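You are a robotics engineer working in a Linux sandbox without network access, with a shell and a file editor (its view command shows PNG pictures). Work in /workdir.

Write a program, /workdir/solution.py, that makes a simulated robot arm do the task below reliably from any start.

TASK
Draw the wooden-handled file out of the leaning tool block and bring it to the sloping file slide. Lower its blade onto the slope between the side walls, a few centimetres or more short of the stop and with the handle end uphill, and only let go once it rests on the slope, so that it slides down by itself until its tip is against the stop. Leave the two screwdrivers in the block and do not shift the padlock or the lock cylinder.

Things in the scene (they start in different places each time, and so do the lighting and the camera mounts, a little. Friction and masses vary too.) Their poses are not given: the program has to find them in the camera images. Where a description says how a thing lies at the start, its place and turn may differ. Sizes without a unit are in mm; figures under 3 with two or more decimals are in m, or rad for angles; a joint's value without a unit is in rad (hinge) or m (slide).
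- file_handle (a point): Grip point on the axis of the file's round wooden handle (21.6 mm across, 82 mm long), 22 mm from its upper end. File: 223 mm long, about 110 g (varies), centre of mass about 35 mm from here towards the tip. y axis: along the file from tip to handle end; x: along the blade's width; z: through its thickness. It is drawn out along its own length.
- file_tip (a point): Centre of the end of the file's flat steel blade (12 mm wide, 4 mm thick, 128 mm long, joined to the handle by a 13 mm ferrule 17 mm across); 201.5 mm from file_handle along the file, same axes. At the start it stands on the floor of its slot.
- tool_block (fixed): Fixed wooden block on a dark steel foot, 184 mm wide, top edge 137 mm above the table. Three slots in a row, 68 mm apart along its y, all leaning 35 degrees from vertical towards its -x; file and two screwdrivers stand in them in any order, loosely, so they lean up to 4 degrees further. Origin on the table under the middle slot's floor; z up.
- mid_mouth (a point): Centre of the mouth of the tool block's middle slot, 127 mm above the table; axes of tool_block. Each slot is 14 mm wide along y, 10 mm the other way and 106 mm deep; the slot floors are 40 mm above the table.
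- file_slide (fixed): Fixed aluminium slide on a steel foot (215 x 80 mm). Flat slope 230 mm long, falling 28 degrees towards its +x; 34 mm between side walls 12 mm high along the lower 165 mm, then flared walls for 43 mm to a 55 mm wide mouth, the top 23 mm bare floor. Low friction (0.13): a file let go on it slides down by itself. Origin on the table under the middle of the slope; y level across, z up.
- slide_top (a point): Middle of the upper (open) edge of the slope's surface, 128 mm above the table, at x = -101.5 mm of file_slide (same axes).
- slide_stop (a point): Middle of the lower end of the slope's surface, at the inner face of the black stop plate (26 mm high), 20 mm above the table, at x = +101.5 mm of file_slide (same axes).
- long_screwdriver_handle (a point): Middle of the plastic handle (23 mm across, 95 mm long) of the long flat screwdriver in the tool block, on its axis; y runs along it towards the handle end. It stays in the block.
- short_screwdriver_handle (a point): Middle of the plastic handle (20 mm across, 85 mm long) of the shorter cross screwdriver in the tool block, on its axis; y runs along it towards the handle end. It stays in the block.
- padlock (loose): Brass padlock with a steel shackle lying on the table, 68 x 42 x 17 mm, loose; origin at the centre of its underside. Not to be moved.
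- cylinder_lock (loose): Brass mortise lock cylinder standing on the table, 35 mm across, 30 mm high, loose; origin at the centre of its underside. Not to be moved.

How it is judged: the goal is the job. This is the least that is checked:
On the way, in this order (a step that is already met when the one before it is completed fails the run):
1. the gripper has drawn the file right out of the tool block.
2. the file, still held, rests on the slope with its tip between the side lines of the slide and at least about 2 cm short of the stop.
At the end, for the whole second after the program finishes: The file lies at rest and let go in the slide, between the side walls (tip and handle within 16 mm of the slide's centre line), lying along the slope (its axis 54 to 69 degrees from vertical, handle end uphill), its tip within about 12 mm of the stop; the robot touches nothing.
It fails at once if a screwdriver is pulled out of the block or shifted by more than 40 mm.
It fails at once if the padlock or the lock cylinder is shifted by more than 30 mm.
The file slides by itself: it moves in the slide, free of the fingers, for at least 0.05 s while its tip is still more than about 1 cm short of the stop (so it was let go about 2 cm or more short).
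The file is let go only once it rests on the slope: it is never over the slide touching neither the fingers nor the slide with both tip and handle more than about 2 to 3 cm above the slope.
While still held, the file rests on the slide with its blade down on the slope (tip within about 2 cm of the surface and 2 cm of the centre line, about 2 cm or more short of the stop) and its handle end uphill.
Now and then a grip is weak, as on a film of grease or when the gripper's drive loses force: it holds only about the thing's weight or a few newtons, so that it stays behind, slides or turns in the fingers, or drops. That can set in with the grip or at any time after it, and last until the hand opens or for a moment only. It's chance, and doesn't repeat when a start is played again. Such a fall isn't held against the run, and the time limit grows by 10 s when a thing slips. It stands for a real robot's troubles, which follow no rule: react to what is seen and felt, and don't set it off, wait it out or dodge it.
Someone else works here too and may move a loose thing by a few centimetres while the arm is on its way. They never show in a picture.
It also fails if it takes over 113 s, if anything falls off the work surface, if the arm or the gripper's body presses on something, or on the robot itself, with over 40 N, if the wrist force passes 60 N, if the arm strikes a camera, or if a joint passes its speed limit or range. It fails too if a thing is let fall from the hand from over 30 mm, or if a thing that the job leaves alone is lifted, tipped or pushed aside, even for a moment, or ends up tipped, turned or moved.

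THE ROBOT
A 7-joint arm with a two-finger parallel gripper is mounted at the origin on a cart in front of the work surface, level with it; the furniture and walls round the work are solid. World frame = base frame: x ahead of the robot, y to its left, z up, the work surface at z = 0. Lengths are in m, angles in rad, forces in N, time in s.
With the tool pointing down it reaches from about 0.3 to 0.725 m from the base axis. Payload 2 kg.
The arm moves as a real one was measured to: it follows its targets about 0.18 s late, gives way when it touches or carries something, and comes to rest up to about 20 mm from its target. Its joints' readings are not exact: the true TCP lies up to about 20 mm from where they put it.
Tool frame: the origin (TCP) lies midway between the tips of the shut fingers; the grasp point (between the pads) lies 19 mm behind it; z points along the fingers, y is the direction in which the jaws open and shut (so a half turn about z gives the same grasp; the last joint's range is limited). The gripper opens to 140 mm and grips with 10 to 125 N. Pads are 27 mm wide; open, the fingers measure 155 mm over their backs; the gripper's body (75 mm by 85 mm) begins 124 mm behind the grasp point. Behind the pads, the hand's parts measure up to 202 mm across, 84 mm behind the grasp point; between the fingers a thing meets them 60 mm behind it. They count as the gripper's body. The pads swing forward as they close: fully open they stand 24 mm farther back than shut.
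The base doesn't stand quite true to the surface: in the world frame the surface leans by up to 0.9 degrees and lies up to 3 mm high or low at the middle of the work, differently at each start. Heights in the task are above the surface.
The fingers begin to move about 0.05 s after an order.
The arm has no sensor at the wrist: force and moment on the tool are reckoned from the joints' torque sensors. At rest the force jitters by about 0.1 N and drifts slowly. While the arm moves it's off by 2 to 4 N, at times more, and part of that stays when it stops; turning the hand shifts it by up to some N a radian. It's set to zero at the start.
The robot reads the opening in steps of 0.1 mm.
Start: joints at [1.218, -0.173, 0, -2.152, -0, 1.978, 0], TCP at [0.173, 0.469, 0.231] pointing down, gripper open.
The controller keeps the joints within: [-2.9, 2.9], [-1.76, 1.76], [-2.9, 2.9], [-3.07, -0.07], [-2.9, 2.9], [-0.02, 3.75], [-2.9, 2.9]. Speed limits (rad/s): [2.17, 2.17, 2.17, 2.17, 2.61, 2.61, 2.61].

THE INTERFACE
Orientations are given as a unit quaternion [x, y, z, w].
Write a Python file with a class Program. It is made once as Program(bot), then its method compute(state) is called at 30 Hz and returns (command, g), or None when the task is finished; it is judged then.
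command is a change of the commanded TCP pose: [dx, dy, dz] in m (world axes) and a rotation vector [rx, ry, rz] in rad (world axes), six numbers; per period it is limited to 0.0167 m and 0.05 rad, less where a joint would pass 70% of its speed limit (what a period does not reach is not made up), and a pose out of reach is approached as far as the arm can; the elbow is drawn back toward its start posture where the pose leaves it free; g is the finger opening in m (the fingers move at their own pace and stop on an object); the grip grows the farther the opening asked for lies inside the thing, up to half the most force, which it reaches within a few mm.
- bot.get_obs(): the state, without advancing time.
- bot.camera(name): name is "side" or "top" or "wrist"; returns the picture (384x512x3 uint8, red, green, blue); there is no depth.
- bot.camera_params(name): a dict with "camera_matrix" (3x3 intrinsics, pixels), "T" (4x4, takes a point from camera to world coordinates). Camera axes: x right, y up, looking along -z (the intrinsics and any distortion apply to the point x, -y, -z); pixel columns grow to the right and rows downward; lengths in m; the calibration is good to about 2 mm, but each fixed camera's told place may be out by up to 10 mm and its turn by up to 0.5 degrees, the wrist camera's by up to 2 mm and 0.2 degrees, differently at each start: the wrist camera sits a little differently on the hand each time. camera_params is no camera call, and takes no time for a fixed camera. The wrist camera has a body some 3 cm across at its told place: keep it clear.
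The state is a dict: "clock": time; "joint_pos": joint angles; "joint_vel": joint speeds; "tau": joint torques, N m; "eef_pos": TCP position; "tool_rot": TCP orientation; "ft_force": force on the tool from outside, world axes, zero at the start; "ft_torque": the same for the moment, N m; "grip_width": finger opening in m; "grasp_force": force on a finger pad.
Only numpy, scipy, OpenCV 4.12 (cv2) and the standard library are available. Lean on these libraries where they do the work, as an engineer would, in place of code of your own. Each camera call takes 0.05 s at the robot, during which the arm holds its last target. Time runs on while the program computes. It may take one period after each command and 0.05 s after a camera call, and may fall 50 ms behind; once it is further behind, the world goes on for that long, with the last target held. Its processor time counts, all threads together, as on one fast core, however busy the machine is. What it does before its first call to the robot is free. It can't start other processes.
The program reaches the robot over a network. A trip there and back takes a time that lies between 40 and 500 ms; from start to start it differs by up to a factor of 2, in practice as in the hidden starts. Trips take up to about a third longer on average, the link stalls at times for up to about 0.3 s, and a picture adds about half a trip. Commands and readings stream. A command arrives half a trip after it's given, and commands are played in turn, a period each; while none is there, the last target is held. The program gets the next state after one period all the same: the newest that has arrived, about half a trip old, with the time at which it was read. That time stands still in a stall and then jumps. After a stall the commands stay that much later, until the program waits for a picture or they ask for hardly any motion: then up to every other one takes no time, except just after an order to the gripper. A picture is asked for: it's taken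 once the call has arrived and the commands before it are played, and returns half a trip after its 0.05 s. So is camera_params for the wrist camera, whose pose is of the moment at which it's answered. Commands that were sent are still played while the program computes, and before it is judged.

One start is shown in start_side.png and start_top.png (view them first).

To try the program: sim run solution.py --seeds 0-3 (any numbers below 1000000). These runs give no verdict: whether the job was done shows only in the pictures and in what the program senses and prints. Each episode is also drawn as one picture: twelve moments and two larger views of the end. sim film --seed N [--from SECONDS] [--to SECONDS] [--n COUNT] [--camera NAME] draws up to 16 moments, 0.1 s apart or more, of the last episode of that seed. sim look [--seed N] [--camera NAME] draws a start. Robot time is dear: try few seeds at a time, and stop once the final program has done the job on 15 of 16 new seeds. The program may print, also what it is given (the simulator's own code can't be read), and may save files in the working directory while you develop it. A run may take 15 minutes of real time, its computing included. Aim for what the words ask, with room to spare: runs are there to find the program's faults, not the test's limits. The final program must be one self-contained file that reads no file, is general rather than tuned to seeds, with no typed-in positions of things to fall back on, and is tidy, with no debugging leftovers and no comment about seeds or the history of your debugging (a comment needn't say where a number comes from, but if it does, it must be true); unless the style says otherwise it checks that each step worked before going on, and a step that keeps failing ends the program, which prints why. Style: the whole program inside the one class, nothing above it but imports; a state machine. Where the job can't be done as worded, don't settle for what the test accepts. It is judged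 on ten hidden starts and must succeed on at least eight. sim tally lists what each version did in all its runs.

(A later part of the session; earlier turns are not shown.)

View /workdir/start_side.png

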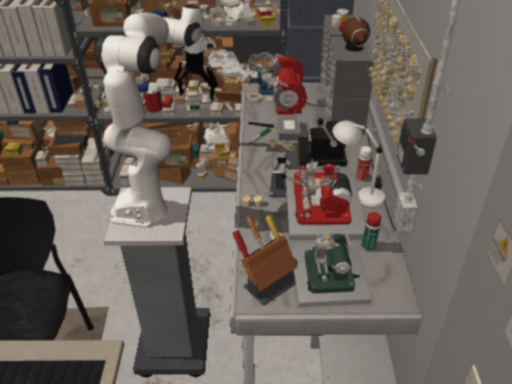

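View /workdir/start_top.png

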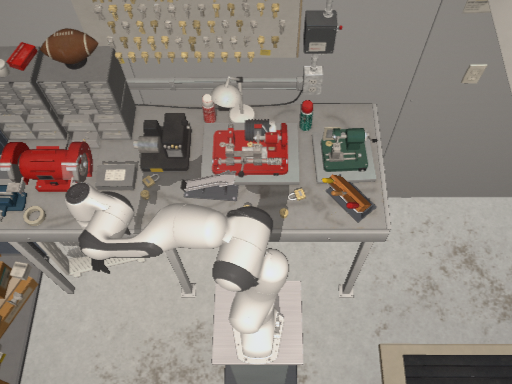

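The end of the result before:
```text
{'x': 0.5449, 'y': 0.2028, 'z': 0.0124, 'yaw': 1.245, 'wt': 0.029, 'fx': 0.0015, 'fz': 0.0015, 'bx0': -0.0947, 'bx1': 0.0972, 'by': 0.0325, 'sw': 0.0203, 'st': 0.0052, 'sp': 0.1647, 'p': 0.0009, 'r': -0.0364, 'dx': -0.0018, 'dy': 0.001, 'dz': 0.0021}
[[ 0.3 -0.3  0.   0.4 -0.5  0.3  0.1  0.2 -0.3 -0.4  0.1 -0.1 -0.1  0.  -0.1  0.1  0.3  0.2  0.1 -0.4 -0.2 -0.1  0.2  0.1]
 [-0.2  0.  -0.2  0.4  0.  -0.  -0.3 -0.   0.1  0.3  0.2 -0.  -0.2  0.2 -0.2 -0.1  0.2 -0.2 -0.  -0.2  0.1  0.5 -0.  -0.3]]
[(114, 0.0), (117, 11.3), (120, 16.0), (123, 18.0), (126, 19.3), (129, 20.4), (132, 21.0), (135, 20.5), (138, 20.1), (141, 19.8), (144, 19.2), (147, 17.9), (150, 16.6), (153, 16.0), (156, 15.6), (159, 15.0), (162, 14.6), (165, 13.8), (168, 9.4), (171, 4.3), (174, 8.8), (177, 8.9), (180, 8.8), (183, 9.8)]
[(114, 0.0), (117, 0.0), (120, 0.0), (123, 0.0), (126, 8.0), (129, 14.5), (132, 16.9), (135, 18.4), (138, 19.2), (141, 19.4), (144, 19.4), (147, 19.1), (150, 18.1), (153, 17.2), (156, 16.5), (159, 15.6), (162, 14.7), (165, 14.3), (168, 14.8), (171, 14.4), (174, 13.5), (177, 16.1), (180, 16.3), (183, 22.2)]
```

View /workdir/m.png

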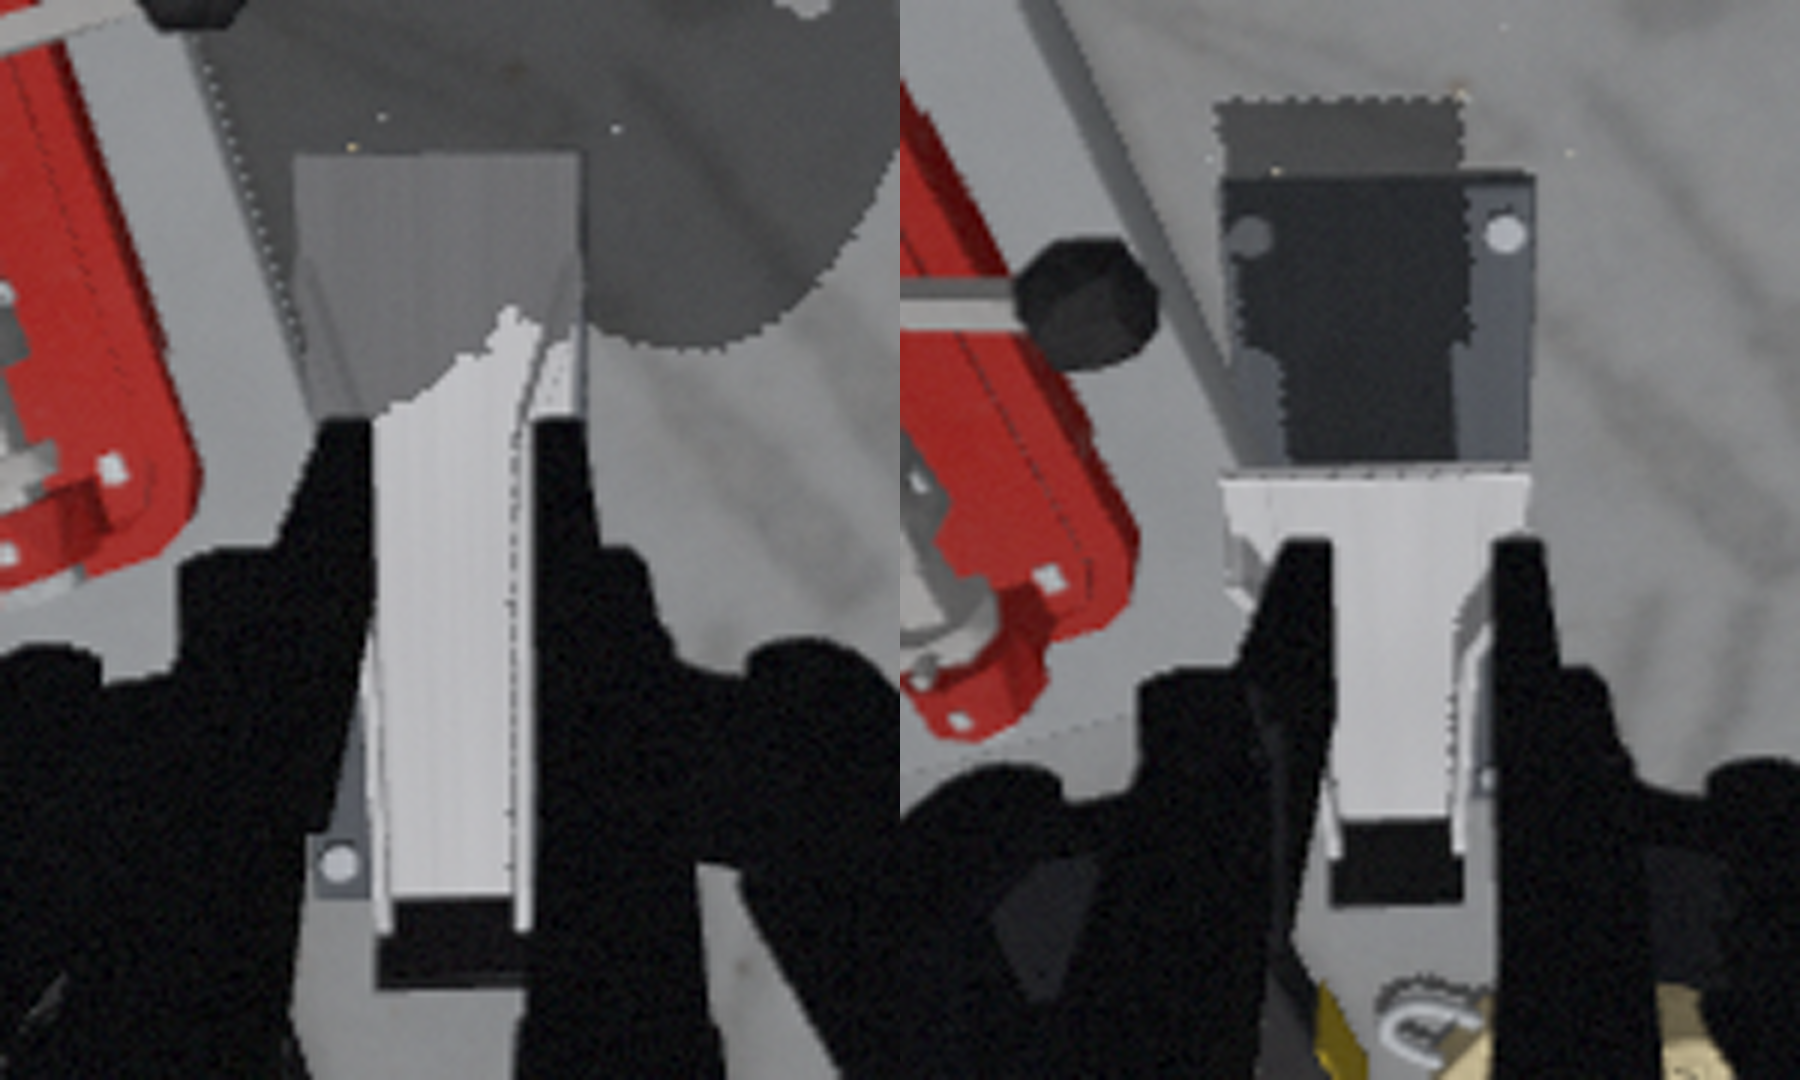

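```bash
cd /workdir; cat > dev/hf.py <<'E'
from dev.u import *
from scipy.optimize import least_squares
log,pics=pickle.load(open('data/p1.pkl','rb'))
ph=np.linspace(0,2*np.pi,32,endpoint=False);N=np.c_[np.cos(ph),np.sin(ph)]
def sup(i,seed):
    im=cv2.GaussianBlur(pics[i][1].astype(np.float32),(0,0),0.7)+1
    r,g,b=cv2.split(im);sat=(r-b)/r;hue=(g-b)/np.maximum(r-b,1)
    m=((sat>.27)&(hue>.475)&(hue<.63)).astype(np.uint8);m=cv2.morphologyEx(m,cv2.MORPH_OPEN,np.ones((3,3)))
    n,l=cv2.connectedComponents(m,connectivity=4);v,u=np.nonzero(l==l[seed[1],seed[0]]);return (np.c_[u,v]@N.T).max(0)+.35
S={6:sup(6,(310,130)),7:sup(7,(219,140)),8:sup(8,(238,222))}
def res(q,vs,prof):
    p=q[:3];az,t=q[3:5];d=np.array([np.cos(az)*np.sin(t),np.sin(az)*np.sin(t),-np.cos(t)]);a=np.array([-np.sin(az),np.cos(az),0]);b=np.cross(d,a)
    X=np.concatenate([p+d*(.2015-s)+r*(N[:,:1]*a+N[:,1:]*b) for s,r in prof])
    return np.concatenate([(proj(pics[i][2],X)@N.T).max(0)-S[i] for i in vs])
prof=[(.141,.0078),(.196,.0108),(.214,.0102),(.223,.007)]
q0=[.46,-.25,.2,-.6,.66]
for vs in ([6,7],[6,8],[7,8],[6,7,8],[6],[7],[8]):
    r=least_squares(res,q0,args=(vs,prof),x_scale=[.001]*3+[.02]*2);print(vs,r.x[:3],np.degrees(r.x[3:]),r.fun.std())
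f=lambda q:res(q,[6,7,8],[(.141,q[5]),(q[6],q[7]),(q[8],q[9]),(.223,q[10])])
r=least_squares(f,q0+[.0078,.196,.0108,.214,.0102,.007],x_scale=[.001]*3+[.02]*2+[.001]*6);print(r.x,r.fun.std());print(r.fun.reshape(3,-1).round(1))
E
python3 -m dev.hf
```

```text
[6, 7] [ 0.4713 -0.254   0.2006] [-42.7506  39.7564] 0.4227062121517443
[6, 8] [ 0.4712 -0.2547  0.2053] [-41.9429  39.2962] 0.5790023891134289
[7, 8] [ 0.4715 -0.2538  0.2063] [-43.0112  39.6128] 0.5907320189723657
[6, 7, 8] [ 0.4714 -0.2543  0.204 ] [-42.571   39.5595] 0.643633357462737
[6] [ 0.4712 -0.2544  0.2028] [-41.8454  38.7315] 0.2933610762767652
[7] [ 0.4712 -0.2541  0.1984] [-43.1765  40.6677] 0.39028046163513613
[8] [ 0.4751 -0.2581  0.1885] [-42.1128  42.1388] 0.3998455430359454
[ 0.4702 -0.2532  0.2055 -0.7425  0.6984  0.0085  0.1702  0.0109  0.2154  0.009   0.005 ] 0.541209319422512
[[ 0.8 -0.1 -0.5  0.2  0.4  0.8  0.7  0.8  1.   0.4  0.   0.   0.3  0.  -0.1  0.1  0.5 -0.  -0.4 -0.4 -0.7 -0.9 -0.6 -0.2  0.4  0.8  0.8  0.9  1.1  0.4 -0.1
  -0.1]
 [-0.3 -0.2 -0.1 -0.1  0.2  0.1  0.1  0.1  0.4  0.  -0.   0.2  0.6  0.4  0.2  0.1  0.7  0.8  0.1 -0.4 -0.4 -0.1  0.1 -0.1  0.  -0.1 -0.5 -0.9 -1.1 -1.2 -1.
  -1.3]
 [ 0.2  1.2 -0.5 -0.8 -0.6 -0.6 -0.6 -0.5 -0.2 -0.5 -0.6 -0.5 -0.8 -0.8 -0.5 -0.1  0.5 -0.7  0.2  0.2  0.3  0.5  0.2  0.3  0.6  0.2  0.   0.3  0.8  0.5  0.3
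   0.1]]
```

```bash
cd /workdir; cat > solution.py <<'E'
from collections import Counter, deque, namedtuple

import cv2
import numpy as np
from scipy.ndimage import map_coordinates
from scipy.optimize import least_squares
from scipy.spatial.transform import Rotation


class Program:
    """Draws the file from the tool block, lays it on the slide and lets it slide to the stop.

    A state machine: each state is a generator that yields once per control period and returns
    the name of the next state.

        survey -> find_slide -> find_file -> grasp -> draw -> carry -> lower -> touch
               -> release -> verify -> done

    Losing the file leads through `regroup` back to a search. Everything is measured with the
    wrist camera, close to where the hand will work, so the arm's own errors mostly cancel.

    A hand pose is [x, y, z, yaw, pitch]: the jaws stay level, yaw is the heading of the tool's
    x axis and pitch swings the fingers from straight down towards that heading. A file pose is
    [x, y, z, heading, tilt]: its grip point, and the direction to its tip in the same angles.
    """

    View = namedtuple("View", "image rot pos hand")

    RATE = 30
    MAX_FAILURES = 3
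    LAG = 0.9                    # longest time from a command to the reading that shows it
    TRIM_GAIN = 1.1              # 1/s, of the loop that takes out the arm's friction error

    # The file. Places along it are measured from the tip.
    GRIP_AT = 0.2015
    HANDLE_RADIUS = 0.0108
    HANDLE_RINGS = ((0.141, 0.0080), (0.190, 0.0108), (0.214, 0.0099), (0.223, 0.0065))
    HANDLE_HUE = (0.475, 0.63)   # hue as (G - B) / (R - B)
    BLOCK_HUE = (0.33, 0.475)
    MIN_HELD_WIDTH = 0.014

    # The grasp. The grip angle lies between the fingers and the file; at this value the wrist
    # camera sees the file between the fingers.
    GRIP_ANGLE = np.radians(47)
    DRAW_LENGTH = 0.145

    # The slide and the placing.
    SLOPE = np.radians(28)
    SLOPE_LENGTH = 0.230
    SHORT_OF_STOP = 0.045        # the centre of mass is then still well over the slope
    BLADE_DIP = np.radians(5)    # steeper than the slope, so that the blade lands first

    def __init__(self, bot):
        self.bot = bot
        self.obs = None
        self.state = "start"
        self.steps = self.start()
        self.failures = Counter()

        self.goal = None             # hand pose wanted now
        self.trail = deque(maxlen=int(self.LAG * self.RATE))
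        self.trim = np.zeros(6)
        self.trimming = False
        self.sent = None
        self.opening = 0.14
        self.holding = False

        self.intrinsics = self.mount = None
        self.slide = None            # (rotation, origin) in the world
        self.block = None
        self.places = []             # where to look for the file next
        self.file = None
        self.file_views = []
        self.in_block = True
        self.held = None             # file pose in the tool frame: [x, y, z, grip angle]
        self.sense = 1               # +1 if the blade points along the tool's +x, else -1

        turn = np.linspace(0, 2 * np.pi, 32, endpoint=False)
        self.compass = np.c_[np.cos(turn), np.sin(turn)]
        self.slide_edges = self.build_slide_edges()

    # ---------------------------------------------------------------- state machine

    def compute(self, state):
        self.obs = state
        if self.holding and state["grip_width"] < self.MIN_HELD_WIDTH:
            self.holding = False
            self.enter(self.failed("the file slipped out of the fingers", "regroup"))
        while self.state not in ("done", "give_up"):
            try:
                next(self.steps)
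                return self.command(), self.opening
            except StopIteration as finished:
                self.enter(finished.value)
        return None

    def enter(self, state):
        self.state = state
        if state not in ("done", "give_up"):
            self.steps = getattr(self, state)()

    def failed(self, why, retry):
        """Counts a failure of the present state and names the state to go on with."""
        self.failures[self.state] += 1
        if self.failures[self.state] >= self.MAX_FAILURES:
            print(f"Giving up, '{self.state}' keeps failing: {why}.")
            return "give_up"
        print(f"'{self.state}' failed: {why}. Going to '{retry}'.")
        return retry

    # ---------------------------------------------------------------- states

    def start(self):
        params = self.bot.camera_params("wrist")
        rot, pos = self.hand_frame(self.obs)
        self.intrinsics = params["camera_matrix"]
        self.mount = (rot.T @ params["T"][:3, :3] * [1, -1, -1], rot.T @ (params["T"][:3, 3] - pos))
        self.goal = self.hand_pose()
        self.sent = self.frame(self.goal)
        yield from self.move(self.goal + [0, 0, 0.05, 0, 0], speed=0.3)
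        return "survey"

    def survey(self):
        """Looks over the work from above, from another side after each failure."""
        side = (0.0, -0.35, 0.35)[self.failures["survey"]]
        self.opening = 0.14
        yield from self.travel([0.53 * np.cos(side), 0.53 * np.sin(side), 0.43, side, 0.05])
        view = yield from self.look()
        if self.slide is None:
            self.slide = self.search_slide(view)
        if self.block is None:
            self.block = self.search_block(view)
        if self.slide is None or self.block is None:
            return self.failed("the slide or the tool block is not in sight", "survey")
        self.places = [self.block]
        if self.held is None:
            return "find_slide"
        self.places = self.search_loose_handles(view) + self.places
        return "find_file"

    def find_slide(self):
        """Measures the slide from close by, the hand turned as it will be for the placing."""
        rot, origin = self.slide
        over = origin + rot @ [0.02 - 0.02 * self.failures["find_slide"], 0, 0.24]
        yield from self.travel([*over, self.slide_heading(), np.radians(8)])
        view = yield from self.look()
        slide, support = self.fit_slide(view, self.slide, (10, 6, 4, 3, 2))
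        if support < 0.55:
            self.slide = None
            return self.failed("the picture does not match the slide", "survey")
        self.slide = slide
        return "find_file"

    def find_file(self):
        """Triangulates the handle from two pictures of the next place on the list."""
        place = self.places.pop(0)
        heading = np.arctan2(place[1], place[0])
        views = []
        for side in (0.07, -0.07):
            over = place + self.tool_rot(heading, 0) @ [0.0, -side, 0]
            yield from self.travel([*over[:2], 0.18 + max(place[2], 0.06), heading, np.radians(-10)])
            views.append((yield from self.look()))
        self.file, self.file_views = self.triangulate_file(views)
        if self.file is not None:
            return "grasp"
        return "find_file" if self.places else self.failed("the file is not in sight", "survey")

    def grasp(self):
        """Lines up over the handle, measures it once more, goes down and grips."""
        self.in_block = self.file[4] < np.radians(50)
        self.opening = 0.044 if self.in_block else 0.036
        yield from self.travel(self.backed_off(self.plan_grasp(), 0.06))
        yield from self.settle(0.005)
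        view = yield from self.look()
        file = self.confirm_file(view)
        if file is None:
            return self.failed("the handle is not where it was seen", "regroup")
        self.file = file
        pose = self.plan_grasp()
        yield from self.move(self.backed_off(pose, 0.05), speed=0.03)
        yield from self.settle(0.002)
        if (yield from self.move(pose, speed=0.035, max_force=9)):
            if np.linalg.norm(self.obs["eef_pos"] - pose[:3]) > 0.008:
                return self.failed("the fingers met something on the way down", "regroup")
            yield from self.move(self.backed_off(self.hand_pose(), 0.002), speed=0.03)
        else:
            yield from self.settle(0.002)

        self.trimming = False
        self.held = self.file_in_tool(self.file)
        self.opening = 0.0
        yield from self.pause(1.2)
        if not 0.017 < self.obs["grip_width"] < 0.027 or self.obs["grasp_force"] < 20:
            return self.failed("there is no firm grip on the handle", "regroup")
        self.holding = True
        return "draw"

    def draw(self):
        """Draws the file out along its own length; one that lies flat is simply lifted."""
        if self.in_block:
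            way = -self.DRAW_LENGTH * self.tool_rot(*self.file[3:])[:, 2]
        else:
            way = [0, 0, 0.06]
        self.trimming = True
        if (yield from self.move(self.goal + [*way, 0, 0], speed=0.06, max_force=30)):
            yield from self.move(self.plan_grasp(), speed=0.06)
            yield from self.pause(self.LAG)
            return self.failed("the file is stuck", "regroup")
        yield from self.pause(0.5)
        return "carry"

    def carry(self):
        """Carries the file over the slope, high enough to clear everything even if it hangs."""
        rot, origin = self.slide
        hover = self.plan_placing(self.SHORT_OF_STOP, 0)
        hover[:3] = origin + rot @ [-0.06, 0, 0.36]
        yield from self.travel(hover, height=0.43 if self.in_block else 0.36, speed=0.22)
        view = yield from self.look()
        if not self.measure_held(view):
            return self.failed("the handle is not seen between the fingers", "carry")
        return "lower"

    def lower(self):
        """Brings the blade to just above the slope.

        The grip point stays over the slope until a hanging file would have met it, so a file
        that has turned in the fingers lands between the walls and is turned back by the slope.
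        """
        turned = self.sense * self.held[3] < self.GRIP_ANGLE - np.radians(12)
        self.trimming = True
        above = self.plan_placing(self.SHORT_OF_STOP + 0.005, 0.018)
        if (yield from self.move(above, speed=0.05 if turned else 0.11, max_force=25)):
            return self.failed("the file met something on the way down", "carry")
        yield from self.settle(0.004)
        view = yield from self.look()
        if not self.measure_held(view):
            return self.failed("the handle is not seen between the fingers", "carry")
        return "touch"

    def touch(self):
        """Goes down until the slope is felt, then checks how the file lies on it."""
        yield from self.move(self.plan_placing(self.SHORT_OF_STOP, 0.012), speed=0.03)
        yield from self.settle(0.002)
        beyond = self.plan_placing(self.SHORT_OF_STOP, -0.022)
        felt = yield from self.move(beyond, speed=0.012, max_force=4.5, along=self.slope_normal())
        view = yield from self.look()
        seen = self.measure_held(view)
        tip, grip = self.held_on_slope()
        gap = grip[2] - self.HANDLE_RADIUS
        rests = gap < (0.016 if felt else 0.003)
        if not (seen and rests and 0.030 < tip[0] < 0.057 and abs(tip[1]) < 0.012):
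            return self.failed("the blade does not rest on the slope as it should", "lower")
        return "release"

    def release(self):
        self.holding = False
        self.opening = 0.045
        yield from self.pause(1.0)
        yield from self.move(self.goal + [0, 0, 0.09, 0, 0], speed=0.1)
        return "verify"

    def verify(self):
        """Checks that the handle lies where it must if the tip is against the stop."""
        rot, origin = self.slide
        self.opening = 0.1
        yield from self.travel([*(origin + rot @ [-0.03, 0, 0.25]), self.slide_heading(), 0])
        view = yield from self.look()
        short = self.distance_from_stop(view)
        if short is None or abs(short) > 0.012:
            return self.failed("the file has not slid to the stop", "survey")
        print("The file lies in the slide with its tip at the stop.")
        return "done"

    def regroup(self):
        """Backs the empty hand away and decides where to look for the file."""
        self.holding = self.trimming = False
        self.opening = 0.044 if self.in_block else 0.036
        yield from self.pause(self.LAG)
        yield from self.move(self.backed_off(self.goal, 0.06), speed=0.1)
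        if np.linalg.norm(self.goal[:2] - self.file[:2]) > 0.15:
            return "survey"
        self.places = [self.block if self.in_block else self.file[:3]]
        return "find_file"

    # ---------------------------------------------------------------- planning

    def plan_grasp(self):
        """Hand pose that grips the handle; the fingertips stay clear of what it lies on."""
        point, heading, tilt = self.file[:3], *self.file[3:]
        angle, depth = (self.GRIP_ANGLE, 0.017) if self.in_block else (np.pi / 2, 0.007)
        bearing = np.arctan2(point[1], point[0])
        turn = self.wrap(heading - bearing)
        self.sense = 1 if abs(turn) < 2.3 else -1
        if self.sense < 0:
            turn = self.wrap(turn + np.pi)
        return self.backed_off([*point, bearing + turn, self.sense * (tilt - angle)], -depth)

    def plan_placing(self, short, clearance):
        """Hand pose that puts the tip `short` of the stop and `clearance` above the slope."""
        rot, origin = self.slide
        downhill = rot @ (self.slope_point(0, 0, 0) - self.slope_point(1, 0, 0))
        tilt = np.arccos(-downhill[2]) - self.BLADE_DIP
        angle = max(self.sense * self.held[3], self.GRIP_ANGLE - np.radians(8))
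        yaw = np.arctan2(downhill[1], downhill[0])
        tip = origin + rot @ self.slope_point(short, 0, 0.002 + clearance)
        grip = tip - self.GRIP_AT * self.tool_rot(yaw, tilt)[:, 2]
        yaw, pitch = self.wrap(yaw + np.pi * (self.sense < 0)), self.sense * (tilt - angle)
        return np.r_[grip - self.tool_rot(yaw, pitch) @ self.held[:3], yaw, pitch]

    def backed_off(self, pose, distance):
        return pose - np.r_[distance * self.tool_rot(*pose[3:])[:, 2], 0, 0]

    def file_in_tool(self, file):
        rot, pos = self.hand_frame(self.obs)
        axis = rot.T @ self.tool_rot(*file[3:])[:, 2]
        grip = rot.T @ (file[:3] - pos)
        return np.array([grip[0], 0, grip[2], np.arctan2(axis[0], axis[2])])

    def held_on_slope(self):
        """Tip and grip point of the held file as (from the stop, across, above the slope)."""
        rot, pos = self.hand_frame(self.obs)
        grip = pos + rot @ self.held[:3]
        tip = grip + self.GRIP_AT * rot @ [np.sin(self.held[3]), 0, np.cos(self.held[3])]
        return self.slope_coords((np.array([tip, grip]) - self.slide[1]) @ self.slide[0])

    def slide_heading(self):
        return np.arctan2(self.slide[0][1, 0], self.slide[0][0, 0])

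    def slope_normal(self):
        return self.slide[0] @ [np.sin(self.SLOPE), 0, np.cos(self.SLOPE)]

    # ---------------------------------------------------------------- motion

    def command(self):
        """Step of the commanded pose: the goal plus a trim for the arm's friction error."""
        rot, pos = self.frame(self.goal)
        self.trail.append((rot, pos))
        if self.trimming:
            self.trim += self.TRIM_GAIN / self.RATE * self.tracking_error()
            self.trim = np.clip(self.trim, *np.outer([-1, 1], [0.025] * 3 + [0.06] * 3))
        rot, pos = Rotation.from_rotvec(self.trim[3:]).as_matrix() @ rot, pos + self.trim[:3]
        step = np.r_[pos - self.sent[1], Rotation.from_matrix(rot @ self.sent[0].T).as_rotvec()]
        self.sent = rot, pos
        return step

    def tracking_error(self):
        """Error from the nearest of the recent goals, so that mere lag does not count."""
        rot, pos = self.hand_frame(self.obs)
        rots, points = map(np.array, zip(*self.trail))
        errors = np.c_[points - pos, Rotation.from_matrix(rots @ rot.T).as_rotvec()]
        return errors[np.argmin(self.error_size(errors))]

    @staticmethod
    def error_size(error):
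        return np.linalg.norm(error * [1, 1, 1, 0.15, 0.15, 0.15], axis=-1)

    def move(self, pose, speed, max_force=None, along=None):
        """Straight move. With `max_force` it stops, and returns True, if the force rises by that."""
        begin, way = self.goal, pose - self.goal
        duration = max(np.linalg.norm(way[:3]) / speed, np.abs(way[3:]).max() / 0.7)
        count, ramp = max(int(duration * self.RATE), 1), 10
        shares = np.cumsum(np.convolve(np.ones(count) / count, np.ones(ramp) / ramp))
        if along is not None:
            shares = np.r_[shares, np.ones(len(self.trail))]
        baseline = self.obs["ft_force"]
        recent = deque(maxlen=3)
        for share in shares:
            self.goal = begin + share * way
            yield
            recent.append(self.obs["ft_force"] - baseline)
            change = np.mean(recent, axis=0)
            if max_force and (np.linalg.norm(change) if along is None else change @ along) > max_force:
                self.trimming = False
                return True
        return False

    def travel(self, pose, height=0.33, speed=0.3):
        """Free move that crosses any longer distance at a safe height."""
        pose = np.array(pose, float)
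        self.trimming = False
        if np.linalg.norm(pose[:2] - self.goal[:2]) > 0.17:
            for stop in (self.goal, pose):
                if stop[2] < height:
                    yield from self.move(np.r_[stop[:2], height, stop[3:]], speed)
        yield from self.move(pose, speed)

    def pause(self, duration):
        for _ in range(int(duration * self.RATE)):
            yield

    def settle(self, tolerance, patience=2.5):
        """Trims the command until the hand is at its goal, as nearly as friction lets it."""
        yield from self.pause(0.4)
        self.trimming = True
        yield from self.pause(self.LAG - 0.4)
        for _ in range(int(patience * self.RATE)):
            if self.error_size(self.tracking_error()) < tolerance:
                break
            yield

    def look(self):
        """Waits for the arm to stand still and takes a wrist picture."""
        self.trimming = False
        yield from self.pause(0.6)
        for _ in range(self.RATE):
            if np.abs(self.obs["joint_vel"]).max() < 0.02:
                break
            yield
        image = self.bot.camera("wrist")
        self.obs = self.bot.get_obs()
        rot, pos = self.hand_frame(self.obs)
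        return self.View(image, rot @ self.mount[0], pos + rot @ self.mount[1], (rot, pos))

    # ---------------------------------------------------------------- geometry

    @staticmethod
    def wrap(angle):
        return (angle + np.pi) % (2 * np.pi) - np.pi

    @staticmethod
    def tool_rot(yaw, pitch):
        return Rotation.from_euler("ZYX", [yaw, -pitch, np.pi]).as_matrix()

    def frame(self, pose):
        return self.tool_rot(*pose[3:]), pose[:3].copy()

    @staticmethod
    def hand_frame(obs):
        return Rotation.from_quat(obs["tool_rot"]).as_matrix(), np.array(obs["eef_pos"])

    def hand_pose(self):
        rot, pos = self.hand_frame(self.obs)
        yaw, pitch, _ = Rotation.from_matrix(rot).as_euler("ZYX")
        return np.r_[pos, yaw, -pitch]

    def project(self, view, points):
        pixels = (points - view.pos) @ (view.rot @ self.intrinsics.T)
        return pixels[..., :2] / pixels[..., 2:]

    def rays(self, view, pixels):
        pixels = np.asarray(pixels, float)
        pixels = np.concatenate([pixels, np.ones_like(pixels[..., :1])], axis=-1)
        return pixels @ (view.rot @ np.linalg.inv(self.intrinsics)).T

    def at_height(self, view, pixels, height):
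        rays = self.rays(view, pixels)
        return view.pos + rays * (height - view.pos[2]) / rays[..., 2:]

    @staticmethod
    def in_reach(points):
        radius = np.hypot(points[..., 0], points[..., 1])
        return (radius > 0.3) & (radius < 0.75) & (points[..., 0] > 0.2)

    def slope_point(self, up, across, above):
        """Point in the slide's frame, `up` the slope from the stop and `above` its surface."""
        cos, sin = np.cos(self.SLOPE), np.sin(self.SLOPE)
        return np.array([0.1015 - up * cos + above * sin, across, 0.020 + up * sin + above * cos])

    def slope_coords(self, points):
        stop = self.slope_point(0, 0, 0)
        axes = np.array([self.slope_point(*unit) - stop for unit in np.eye(3)])
        return (points - stop) @ axes.T

    # ---------------------------------------------------------------- seeing the slide

    def build_slide_edges(self):
        """Points on the slide's edges: position, tangent, way to the brighter side, and whether
        that side is always the brighter one."""
        at = self.slope_point
        uphill, normal = at(1, 0, 0) - at(0, 0, 0), at(0, 0, 1) - at(0, 0, 0)
        lines = [
            (at(0, -0.013, 0), at(0, 0.013, 0), uphill, True, 6),
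            (at(-0.005, -0.017, 0.026), at(-0.005, 0.017, 0.026), normal - uphill, True, 6),
            (at(0.230, -0.025, 0), at(0.230, 0.025, 0), -uphill, False, 10),
            ((-0.1075, -0.035, 0.002), (-0.1075, 0.035, 0.002), (-1, 0, 0), True, 6),
        ]
        for side in (-1, 1):
            out = np.array([0, side, 0])
            lines += [
                (at(-0.002, side * 0.0203, 0.019), at(-0.002, side * 0.0203, 0.025), out, True, 2),
                (at(0.010, side * 0.020, 0.012), at(0.150, side * 0.020, 0.012), -out, False, 10),
                (at(0.212, side * 0.029, 0), at(0.227, side * 0.029, 0), -out, False, 3),
                (at(0.170, side * 0.029, 0), at(0.185, side * 0.029, 0), -out, False, 3),
                ((-0.100, side * 0.040, 0.002), (0.102, side * 0.040, 0.002), out, True, 16),
                ((0.1075, side * 0.028, 0.002), (0.1075, side * 0.037, 0.002), (1, 0, 0), True, 2),
            ]
        rows = [(point, np.subtract(end, begin), bright, signed)
                for begin, end, bright, signed, count in lines
                for point in np.linspace(begin, end, count)]
        points, tangents, bright, signed = map(np.array, zip(*rows))
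        return points, tangents / np.linalg.norm(tangents, axis=1)[:, None], bright, signed

    @staticmethod
    def log_brightness(view):
        grey = cv2.cvtColor(view.image, cv2.COLOR_RGB2GRAY).astype(np.float32)
        return np.log(cv2.GaussianBlur(grey, (0, 0), 0.6) + 25)

    def search_slide(self, view):
        """Tries every small black patch as the stop, with the slide at every heading."""
        points, _, bright, signed = self.slide_edges
        shade = self.log_brightness(view)
        dark = (np.exp(shade) - 25 < 0.3 * np.median(view.image)).astype(np.uint8)
        crowded = cv2.blur(dark.astype(np.float32), (31, 31)) > 0.55
        dark = cv2.erode(dark, np.ones((3, 3))) * ~crowded
        stop = self.slope_point(-0.002, 0, 0.015)
        stops = self.at_height(view, 2 * np.argwhere(dark[::2, ::2])[:, ::-1], stop[2])
        stops = stops[self.in_reach(stops)].astype(np.float32)
        if not len(stops):
            return None

        pairs = np.array([points + 0.004 * bright, points - 0.004 * bright])[:, ::2] - stop
        found = []
        for heading in np.radians(np.arange(0, 360, 2.5)):
            rot = Rotation.from_euler("z", heading).as_matrix()
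            pixels = self.project(view, stops[:, None, None] + pairs @ rot.T)
            u, v = np.moveaxis(np.clip(pixels + 0.5, 0, [511, 383]).astype(int), -1, 0)
            contrast = np.clip(-np.diff(shade[v, u], axis=1)[:, 0], -0.3, 0.3)
            scores = np.where(signed[::2], contrast, np.abs(contrast)).mean(axis=1)
            found.append((scores.max(), (rot, stops[scores.argmax()] - rot @ stop)))
        found.sort(key=lambda item: -item[0])
        fits = [self.fit_slide(view, guess, (4, 3, 2)) for _, guess in found[:4]]
        slide, support = max(fits, key=lambda fit: fit[1])
        return slide if support > 0.45 else None

    def fit_slide(self, view, guess, reaches):
        """Fits the slide's edges to the picture, searching `reaches` pixels in turn.
        Returns its frame and the share of its visible edge points that were found."""
        shade = self.log_brightness(view)
        pose = np.r_[guess[1], Rotation.from_matrix(guess[0]).as_euler("ZYX")]

        def frame(pose):
            return Rotation.from_euler("ZYX", pose[3:]).as_matrix(), pose[:3]

        def pixels(pose, points):
            rot, origin = frame(pose)
            return self.project(view, points @ rot.T + origin)

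        rot, origin = frame(pose)
        visible = ~self.behind_slope(self.slide_edges[0], (view.pos - origin) @ rot)
        points, tangents, bright, signed = (part[visible] for part in self.slide_edges)
        for reach in reaches:
            here = pixels(pose, points)
            normals = (pixels(pose, points + 0.001 * tangents) - here)[:, ::-1] * [1, -1]
            normals /= np.linalg.norm(normals, axis=1)[:, None]
            normals *= np.sign(np.sum(normals * (pixels(pose, points + 0.001 * bright) - here), 1))[:, None]
            offsets = np.arange(-reach - 1, reach + 1.01, 0.25)
            samples = here[:, None] + offsets[:, None] * normals[:, None]
            profile = map_coordinates(shade, samples.T[::-1], order=1, mode="nearest").T
            rise, offsets = profile[:, 8:] - profile[:, :-8], offsets[4:-4]
            rise = np.where(signed[:, None], rise, np.abs(rise))
            best = np.argmax(rise * np.exp(-0.5 * (offsets / reach) ** 2), axis=1)
            clear = rise[np.arange(len(best)), best] > 0.08
            edges = here + offsets[best, None] * normals

            def misses(pose):
                return np.sum((pixels(pose, points) - edges) * normals, axis=1)[clear]

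            pose = least_squares(lambda pose: np.r_[misses(pose), pose[2] / 0.02, pose[4:] / 0.015],
                                 pose, loss="soft_l1", f_scale=0.5, max_nfev=12,
                                 x_scale=[0.001] * 3 + [0.01] * 3).x
        return frame(pose), np.sum(np.abs(misses(pose)) < 1) / len(points)

    def behind_slope(self, points, eye):
        """Which of the foot's points the slope hides from the eye; all in the slide's frame."""
        points, eye = self.slope_coords(points), self.slope_coords(eye)
        hidden = np.zeros(len(points), bool)
        for above in (0, 0.012):
            up, across, _ = (eye + (points - eye) * (eye[2] - above) / (eye[2] - points[:, 2:])).T
            half_width = np.where(up > 0.160, 0.032, 0.023)
            hidden |= (up > -0.025) & (up < self.SLOPE_LENGTH + 0.004) & (np.abs(across) < half_width)
        return hidden & (points[:, 2] < -0.005)

    # ---------------------------------------------------------------- seeing wood

    @staticmethod
    def wood_blobs(view, hue_range, min_area):
        """Pixels of each patch of the given hue. Hue and saturation hardly change in shadow."""
        image = cv2.GaussianBlur(view.image.astype(np.float32), (0, 0), 0.7) + 1
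        sample = image[::4, ::4].reshape(-1, 3)
        grey = sample[(sample.min(axis=1) > 40) & (np.ptp(sample, axis=1) < 0.2 * sample.max(axis=1))]
        red, green, blue = cv2.split(image / np.median(grey / grey[:, 1:2], axis=0))
        coloured = ((red - blue > 0.27 * red) & (red - blue > 10)).astype(np.float32)
        hue = cv2.blur((green - blue) * coloured, (3, 3)) / (cv2.blur((red - blue) * coloured, (3, 3)) + 1e-3)
        mask = (coloured * (hue > hue_range[0]) * (hue < hue_range[1])).astype(np.uint8)
        mask = cv2.morphologyEx(mask, cv2.MORPH_OPEN, cv2.getStructuringElement(cv2.MORPH_ELLIPSE, (5, 5)))
        _, labels, stats, _ = cv2.connectedComponentsWithStats(mask, connectivity=4)
        order = np.argsort(-stats[:, cv2.CC_STAT_AREA])
        return [np.argwhere(labels == label)[:, ::-1] for label in order
                if label and stats[label, cv2.CC_STAT_AREA] >= min_area]

    def search_block(self, view):
        for blob in self.wood_blobs(view, (self.BLOCK_HUE[0], self.HANDLE_HUE[1]), 1200):
            centre = self.at_height(view, blob.mean(axis=0), 0.11)
            if self.in_reach(centre):
                return centre
        return None

    def search_loose_handles(self, view):
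        places = [self.at_height(view, blob.mean(axis=0), 0.04)
                  for blob in self.wood_blobs(view, self.HANDLE_HUE, 100)]
        return [place for place in places if self.in_reach(place)][:2]

    def outline(self, pixels):
        """How far a set of pixels extends in each compass direction."""
        return (pixels @ self.compass.T).max(axis=0)

    def handle_points(self, grip, rot):
        """Rings on the handle of a file whose axis towards the tip is the z axis of `rot`."""
        rings = [np.c_[radius * self.compass, np.full(len(self.compass), self.GRIP_AT - place)]
                 for place, radius in self.HANDLE_RINGS]
        return grip + np.concatenate(rings) @ rot.T

    def fit_handle(self, sightings, frame, guess, prior=lambda params: []):
        """Fits the handle's outline to (view, blob) pairs; `frame` turns the parameters into the
        file's grip point and rotation. Returns them and the mean miss in pixels."""
        outlines = [(view, self.outline(blob) + 0.35) for view, blob in sightings]

        def misses(params):
            points = self.handle_points(*frame(params))
            return np.concatenate([self.outline(self.project(view, points)) - seen
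                                   for view, seen in outlines])

        scale = [0.001] * 3 + [0.02] * (len(guess) - 3)
        params = least_squares(lambda params: np.r_[misses(params), prior(params)], guess,
                               loss="soft_l1", f_scale=0.7, x_scale=scale, max_nfev=25, ftol=1e-4).x
        return params, np.abs(misses(params)).mean()

    def file_frame(self, file):
        return file[:3], self.tool_rot(*file[3:])

    def blob_at(self, view, grip, rot, within):
        """The handle-coloured patch at the place where this file's handle would be seen."""
        expected = self.project(view, self.handle_points(grip, rot)).mean(axis=0)
        for blob in self.wood_blobs(view, self.HANDLE_HUE, 100):
            if np.linalg.norm(blob - expected, axis=1).min() < within:
                return blob
        return None

    def triangulate_file(self, views):
        """Best file pose over all pairs of handle-coloured patches, and that pair of sightings."""
        best = (1.5, None, [])
        first, second = (self.wood_blobs(view, self.HANDLE_HUE, 150)[:3] for view in views)
        for sightings in (list(zip(views, (a, b))) for a in first for b in second):
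            for guess in self.file_guesses(sightings):
                file, miss = self.fit_handle(sightings, self.file_frame, guess)
                if miss < best[0] and self.in_reach(file[:3]):
                    best = (miss, self.normalised(file), sightings)
        return best[1:]

    def file_guesses(self, sightings):
        """The two file poses, tip at either end, that the patches' centres and long axes give."""
        (view_a, blob_a), (view_b, blob_b) = sightings
        ray_a, ray_b = self.rays(view_a, blob_a.mean(axis=0)), self.rays(view_b, blob_b.mean(axis=0))
        depths = np.linalg.lstsq(np.c_[ray_a, -ray_b], view_b.pos - view_a.pos, rcond=None)[0]
        centre = view_a.pos + depths[0] * ray_a
        if depths[0] < 0.15 or np.linalg.norm(view_b.pos + depths[1] * ray_b - centre) > 0.015:
            return []
        long_axis = np.linalg.eigh(np.cov(blob_a.T))[1][:, 1]
        way = self.at_height(view_a, blob_a.mean(axis=0) + long_axis, centre[2]) - centre
        tilt = np.radians(38 if centre[2] > 0.15 else 80)
        return [np.r_[centre - 0.017 * self.tool_rot(heading, tilt)[:, 2], heading, tilt]
                for heading in np.arctan2(way[1], way[0]) + np.array([0, np.pi])]

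    def normalised(self, file):
        axis = self.tool_rot(*file[3:])[:, 2]
        return np.r_[file[:3], np.arctan2(axis[1], axis[0]), np.arccos(-axis[2])]

    def confirm_file(self, view):
        """The file's pose refined with one more view, or None if that view disagrees."""
        blob = self.blob_at(view, *self.file_frame(self.file), within=10)
        if blob is None:
            return None
        sightings = self.file_views + [(view, blob)] * 2
        file, miss = self.fit_handle(sightings, self.file_frame, self.file)
        return self.normalised(file) if miss < 2 else None

    def measure_held(self, view):
        """Updates where the file sits in the fingers; it may have turned or slid."""
        rot, pos = view.hand

        def frame(held):
            return pos + rot @ held[:3], rot @ Rotation.from_euler("y", held[3]).as_matrix()

        def prior(held):
            shift = held[:3] - self.held[:3]
            along = np.array([np.sin(held[3]), 0, np.cos(held[3])])
            return np.r_[shift @ along / 0.006, np.cross(shift, along) / 0.002]

        blob = self.blob_at(view, *frame(self.held), within=35)
        if blob is None:
            return False
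        fits = [self.fit_handle([(view, blob)], frame, np.r_[self.held[:3], angle], prior)
                for angle in (self.held[3], self.sense * 0.9, 0.2, -0.2)]
        held, miss = min(fits, key=lambda fit: fit[1] + 0.05 * np.abs(prior(fit[0])).sum())
        if miss < 2.5:
            self.held = held
        return miss < 2.5

    def distance_from_stop(self, view):
        """How far the tip of a file lying in the slide is from the stop; None if none lies there."""
        rot, origin = self.slide
        lying = rot @ self.tool_rot(0, np.pi / 2 - self.SLOPE)

        def frame(place):
            return origin + rot @ self.slope_point(*place), lying

        home = np.array([self.GRIP_AT, 0, self.HANDLE_RADIUS])
        blob = self.blob_at(view, *frame(home), within=20)
        if blob is None:
            return None
        place, miss = self.fit_handle([(view, blob)], frame, home,
                                      lambda place: [(place[2] - home[2]) / 0.001])
        return place[0] - home[0] if miss < 2.5 and abs(place[1]) < 0.018 else None
E
cat > dev/wrap.py <<'E'


_Base = Program
class Program(_Base):
    def __init__(s, bot):
        super().__init__(bot); s.L=[]; s.V=[]; s.ev=[]
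        np.set_printoptions(precision=4,suppress=True,linewidth=200)
    def enter(s, st):
        print(f"{s.obs['clock']:.1f} -> {st}", 'err', np.round(s.tracking_error()[:3]*1e3,1) if s.trail else '', 'w',round(s.obs['grip_width'],4), 'gf', round(s.obs['grasp_force'],1))
        super().enter(st)
    def look(s):
        v = yield from super().look()
        s.V.append((s.state, s.obs['clock'], tuple(v), dict(slide=s.slide, file=s.file, held=s.held, sense=s.sense))); return v
    def fit_slide(s,v,g,r):
        o=super().fit_slide(v,g,r)
        if len(r)>3: print('  slide',o[0][1],Rotation.from_matrix(o[0][0]).as_euler('ZYX',degrees=True).round(1),round(o[1],2),'moved',np.round(1e3*(o[0][1]-g[1])))
        return o
    def fit_handle(s,*a,**k):
        o=super().fit_handle(*a,**k); s.ev.append(round(float(o[1]),2)); return o
    def say(s,*a): print('  ',*a,'miss',s.ev); s.ev=[]
    def triangulate_file(s,v):
        o=super().triangulate_file(v); s.say('tri',None if o[0] is None else (o[0][:3],np.degrees(o[0][3:]).round(1))); return o
    def confirm_file(s,v):
        o=super().confirm_file(v); s.say('conf',None if o is None else (o[:3],np.degrees(o[3:]).round(1))); return o
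    def measure_held(s,v):
        b=s.held; o=super().measure_held(v); s.say('held',o,*[np.r_[h[:3]*1e3,np.degrees(h[3])].round(1) for h in (b,s.held)],'tip,grip',(s.held_on_slope()*1e3).round(1).tolist()); return o
    def distance_from_stop(s,v):
        o=super().distance_from_stop(v); s.say('stop',o); return o
    def compute(s, st):
        import pickle, traceback
        try: o = super().compute(st)
        except Exception: traceback.print_exc(); print(traceback.format_exc()); o=None
        s.L.append((s.state, st, None if s.goal is None else s.goal.copy(), s.trim.copy(), s.opening))
        if o is None or (st['clock']>110 and not hasattr(s,'saved')):
            s.saved=1
            import os; n=len(os.listdir('/workdir/data/runs'))
            name=f"/workdir/data/runs/{n:03d}_{int(s.intrinsics[0,0]*1e3)%100000}.pkl"; print(name)
            pickle.dump(dict(L=s.L,V=s.V,K=s.intrinsics,mount=s.mount), open(name,'wb'))
        return o
E
mkdir -p data/runs; cat > dev/go.sh <<'E'
cd /workdir; cat solution.py dev/wrap.py $2 > dev/run.py; sim run dev/run.py --seeds $1
E
cat > dev/t0.py <<'E'
from dev.u import *
from solution import Program
import time
log,pics=pickle.load(open('data/p1.pkl','rb'))
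P=Program(None);P.intrinsics=pics[0][2]['camera_matrix']
V=[P.View(im,p['T'][:3,:3]*[1,-1,-1],p['T'][:3,3],P.hand_frame(o)) for c,im,p,o in pics]
for i in (0,1):
  t=time.time();s=P.search_slide(V[i]);print(time.time()-t,s and s[1])
  if s:
    t=time.time();s,q=P.fit_slide(V[i],s,(10,6,4,3,2));print(s[1],R.from_matrix(s[0]).as_euler('ZYX',degrees=True),q,time.time()-t)
t=time.time();P.file,P.file_views=P.triangulate_file(V[6:8]);print(P.file,time.time()-t,P.confirm_file(V[8]),P.search_block(V[6]))
E
python3 -m dev.t0
```

```text
0.17583656311035156 [0.5435 0.2032 0.013 ]
[0.5436 0.203  0.0137] [71.516  -0.1416 -2.5088] 0.8690476190476191 0.012268304824829102
0.18548846244812012 [0.5425 0.2039 0.0168]
[0.5425 0.2039 0.0172] [71.349   0.267  -1.8045] 0.8539325842696629 0.013361454010009766
[ 0.4711 -0.2538  0.2013 -0.7381  0.6953] 0.037567853927612305 [ 0.4711 -0.2541  0.2052 -0.7364  0.6914] [ 0.4903 -0.3665  0.11  ]
```

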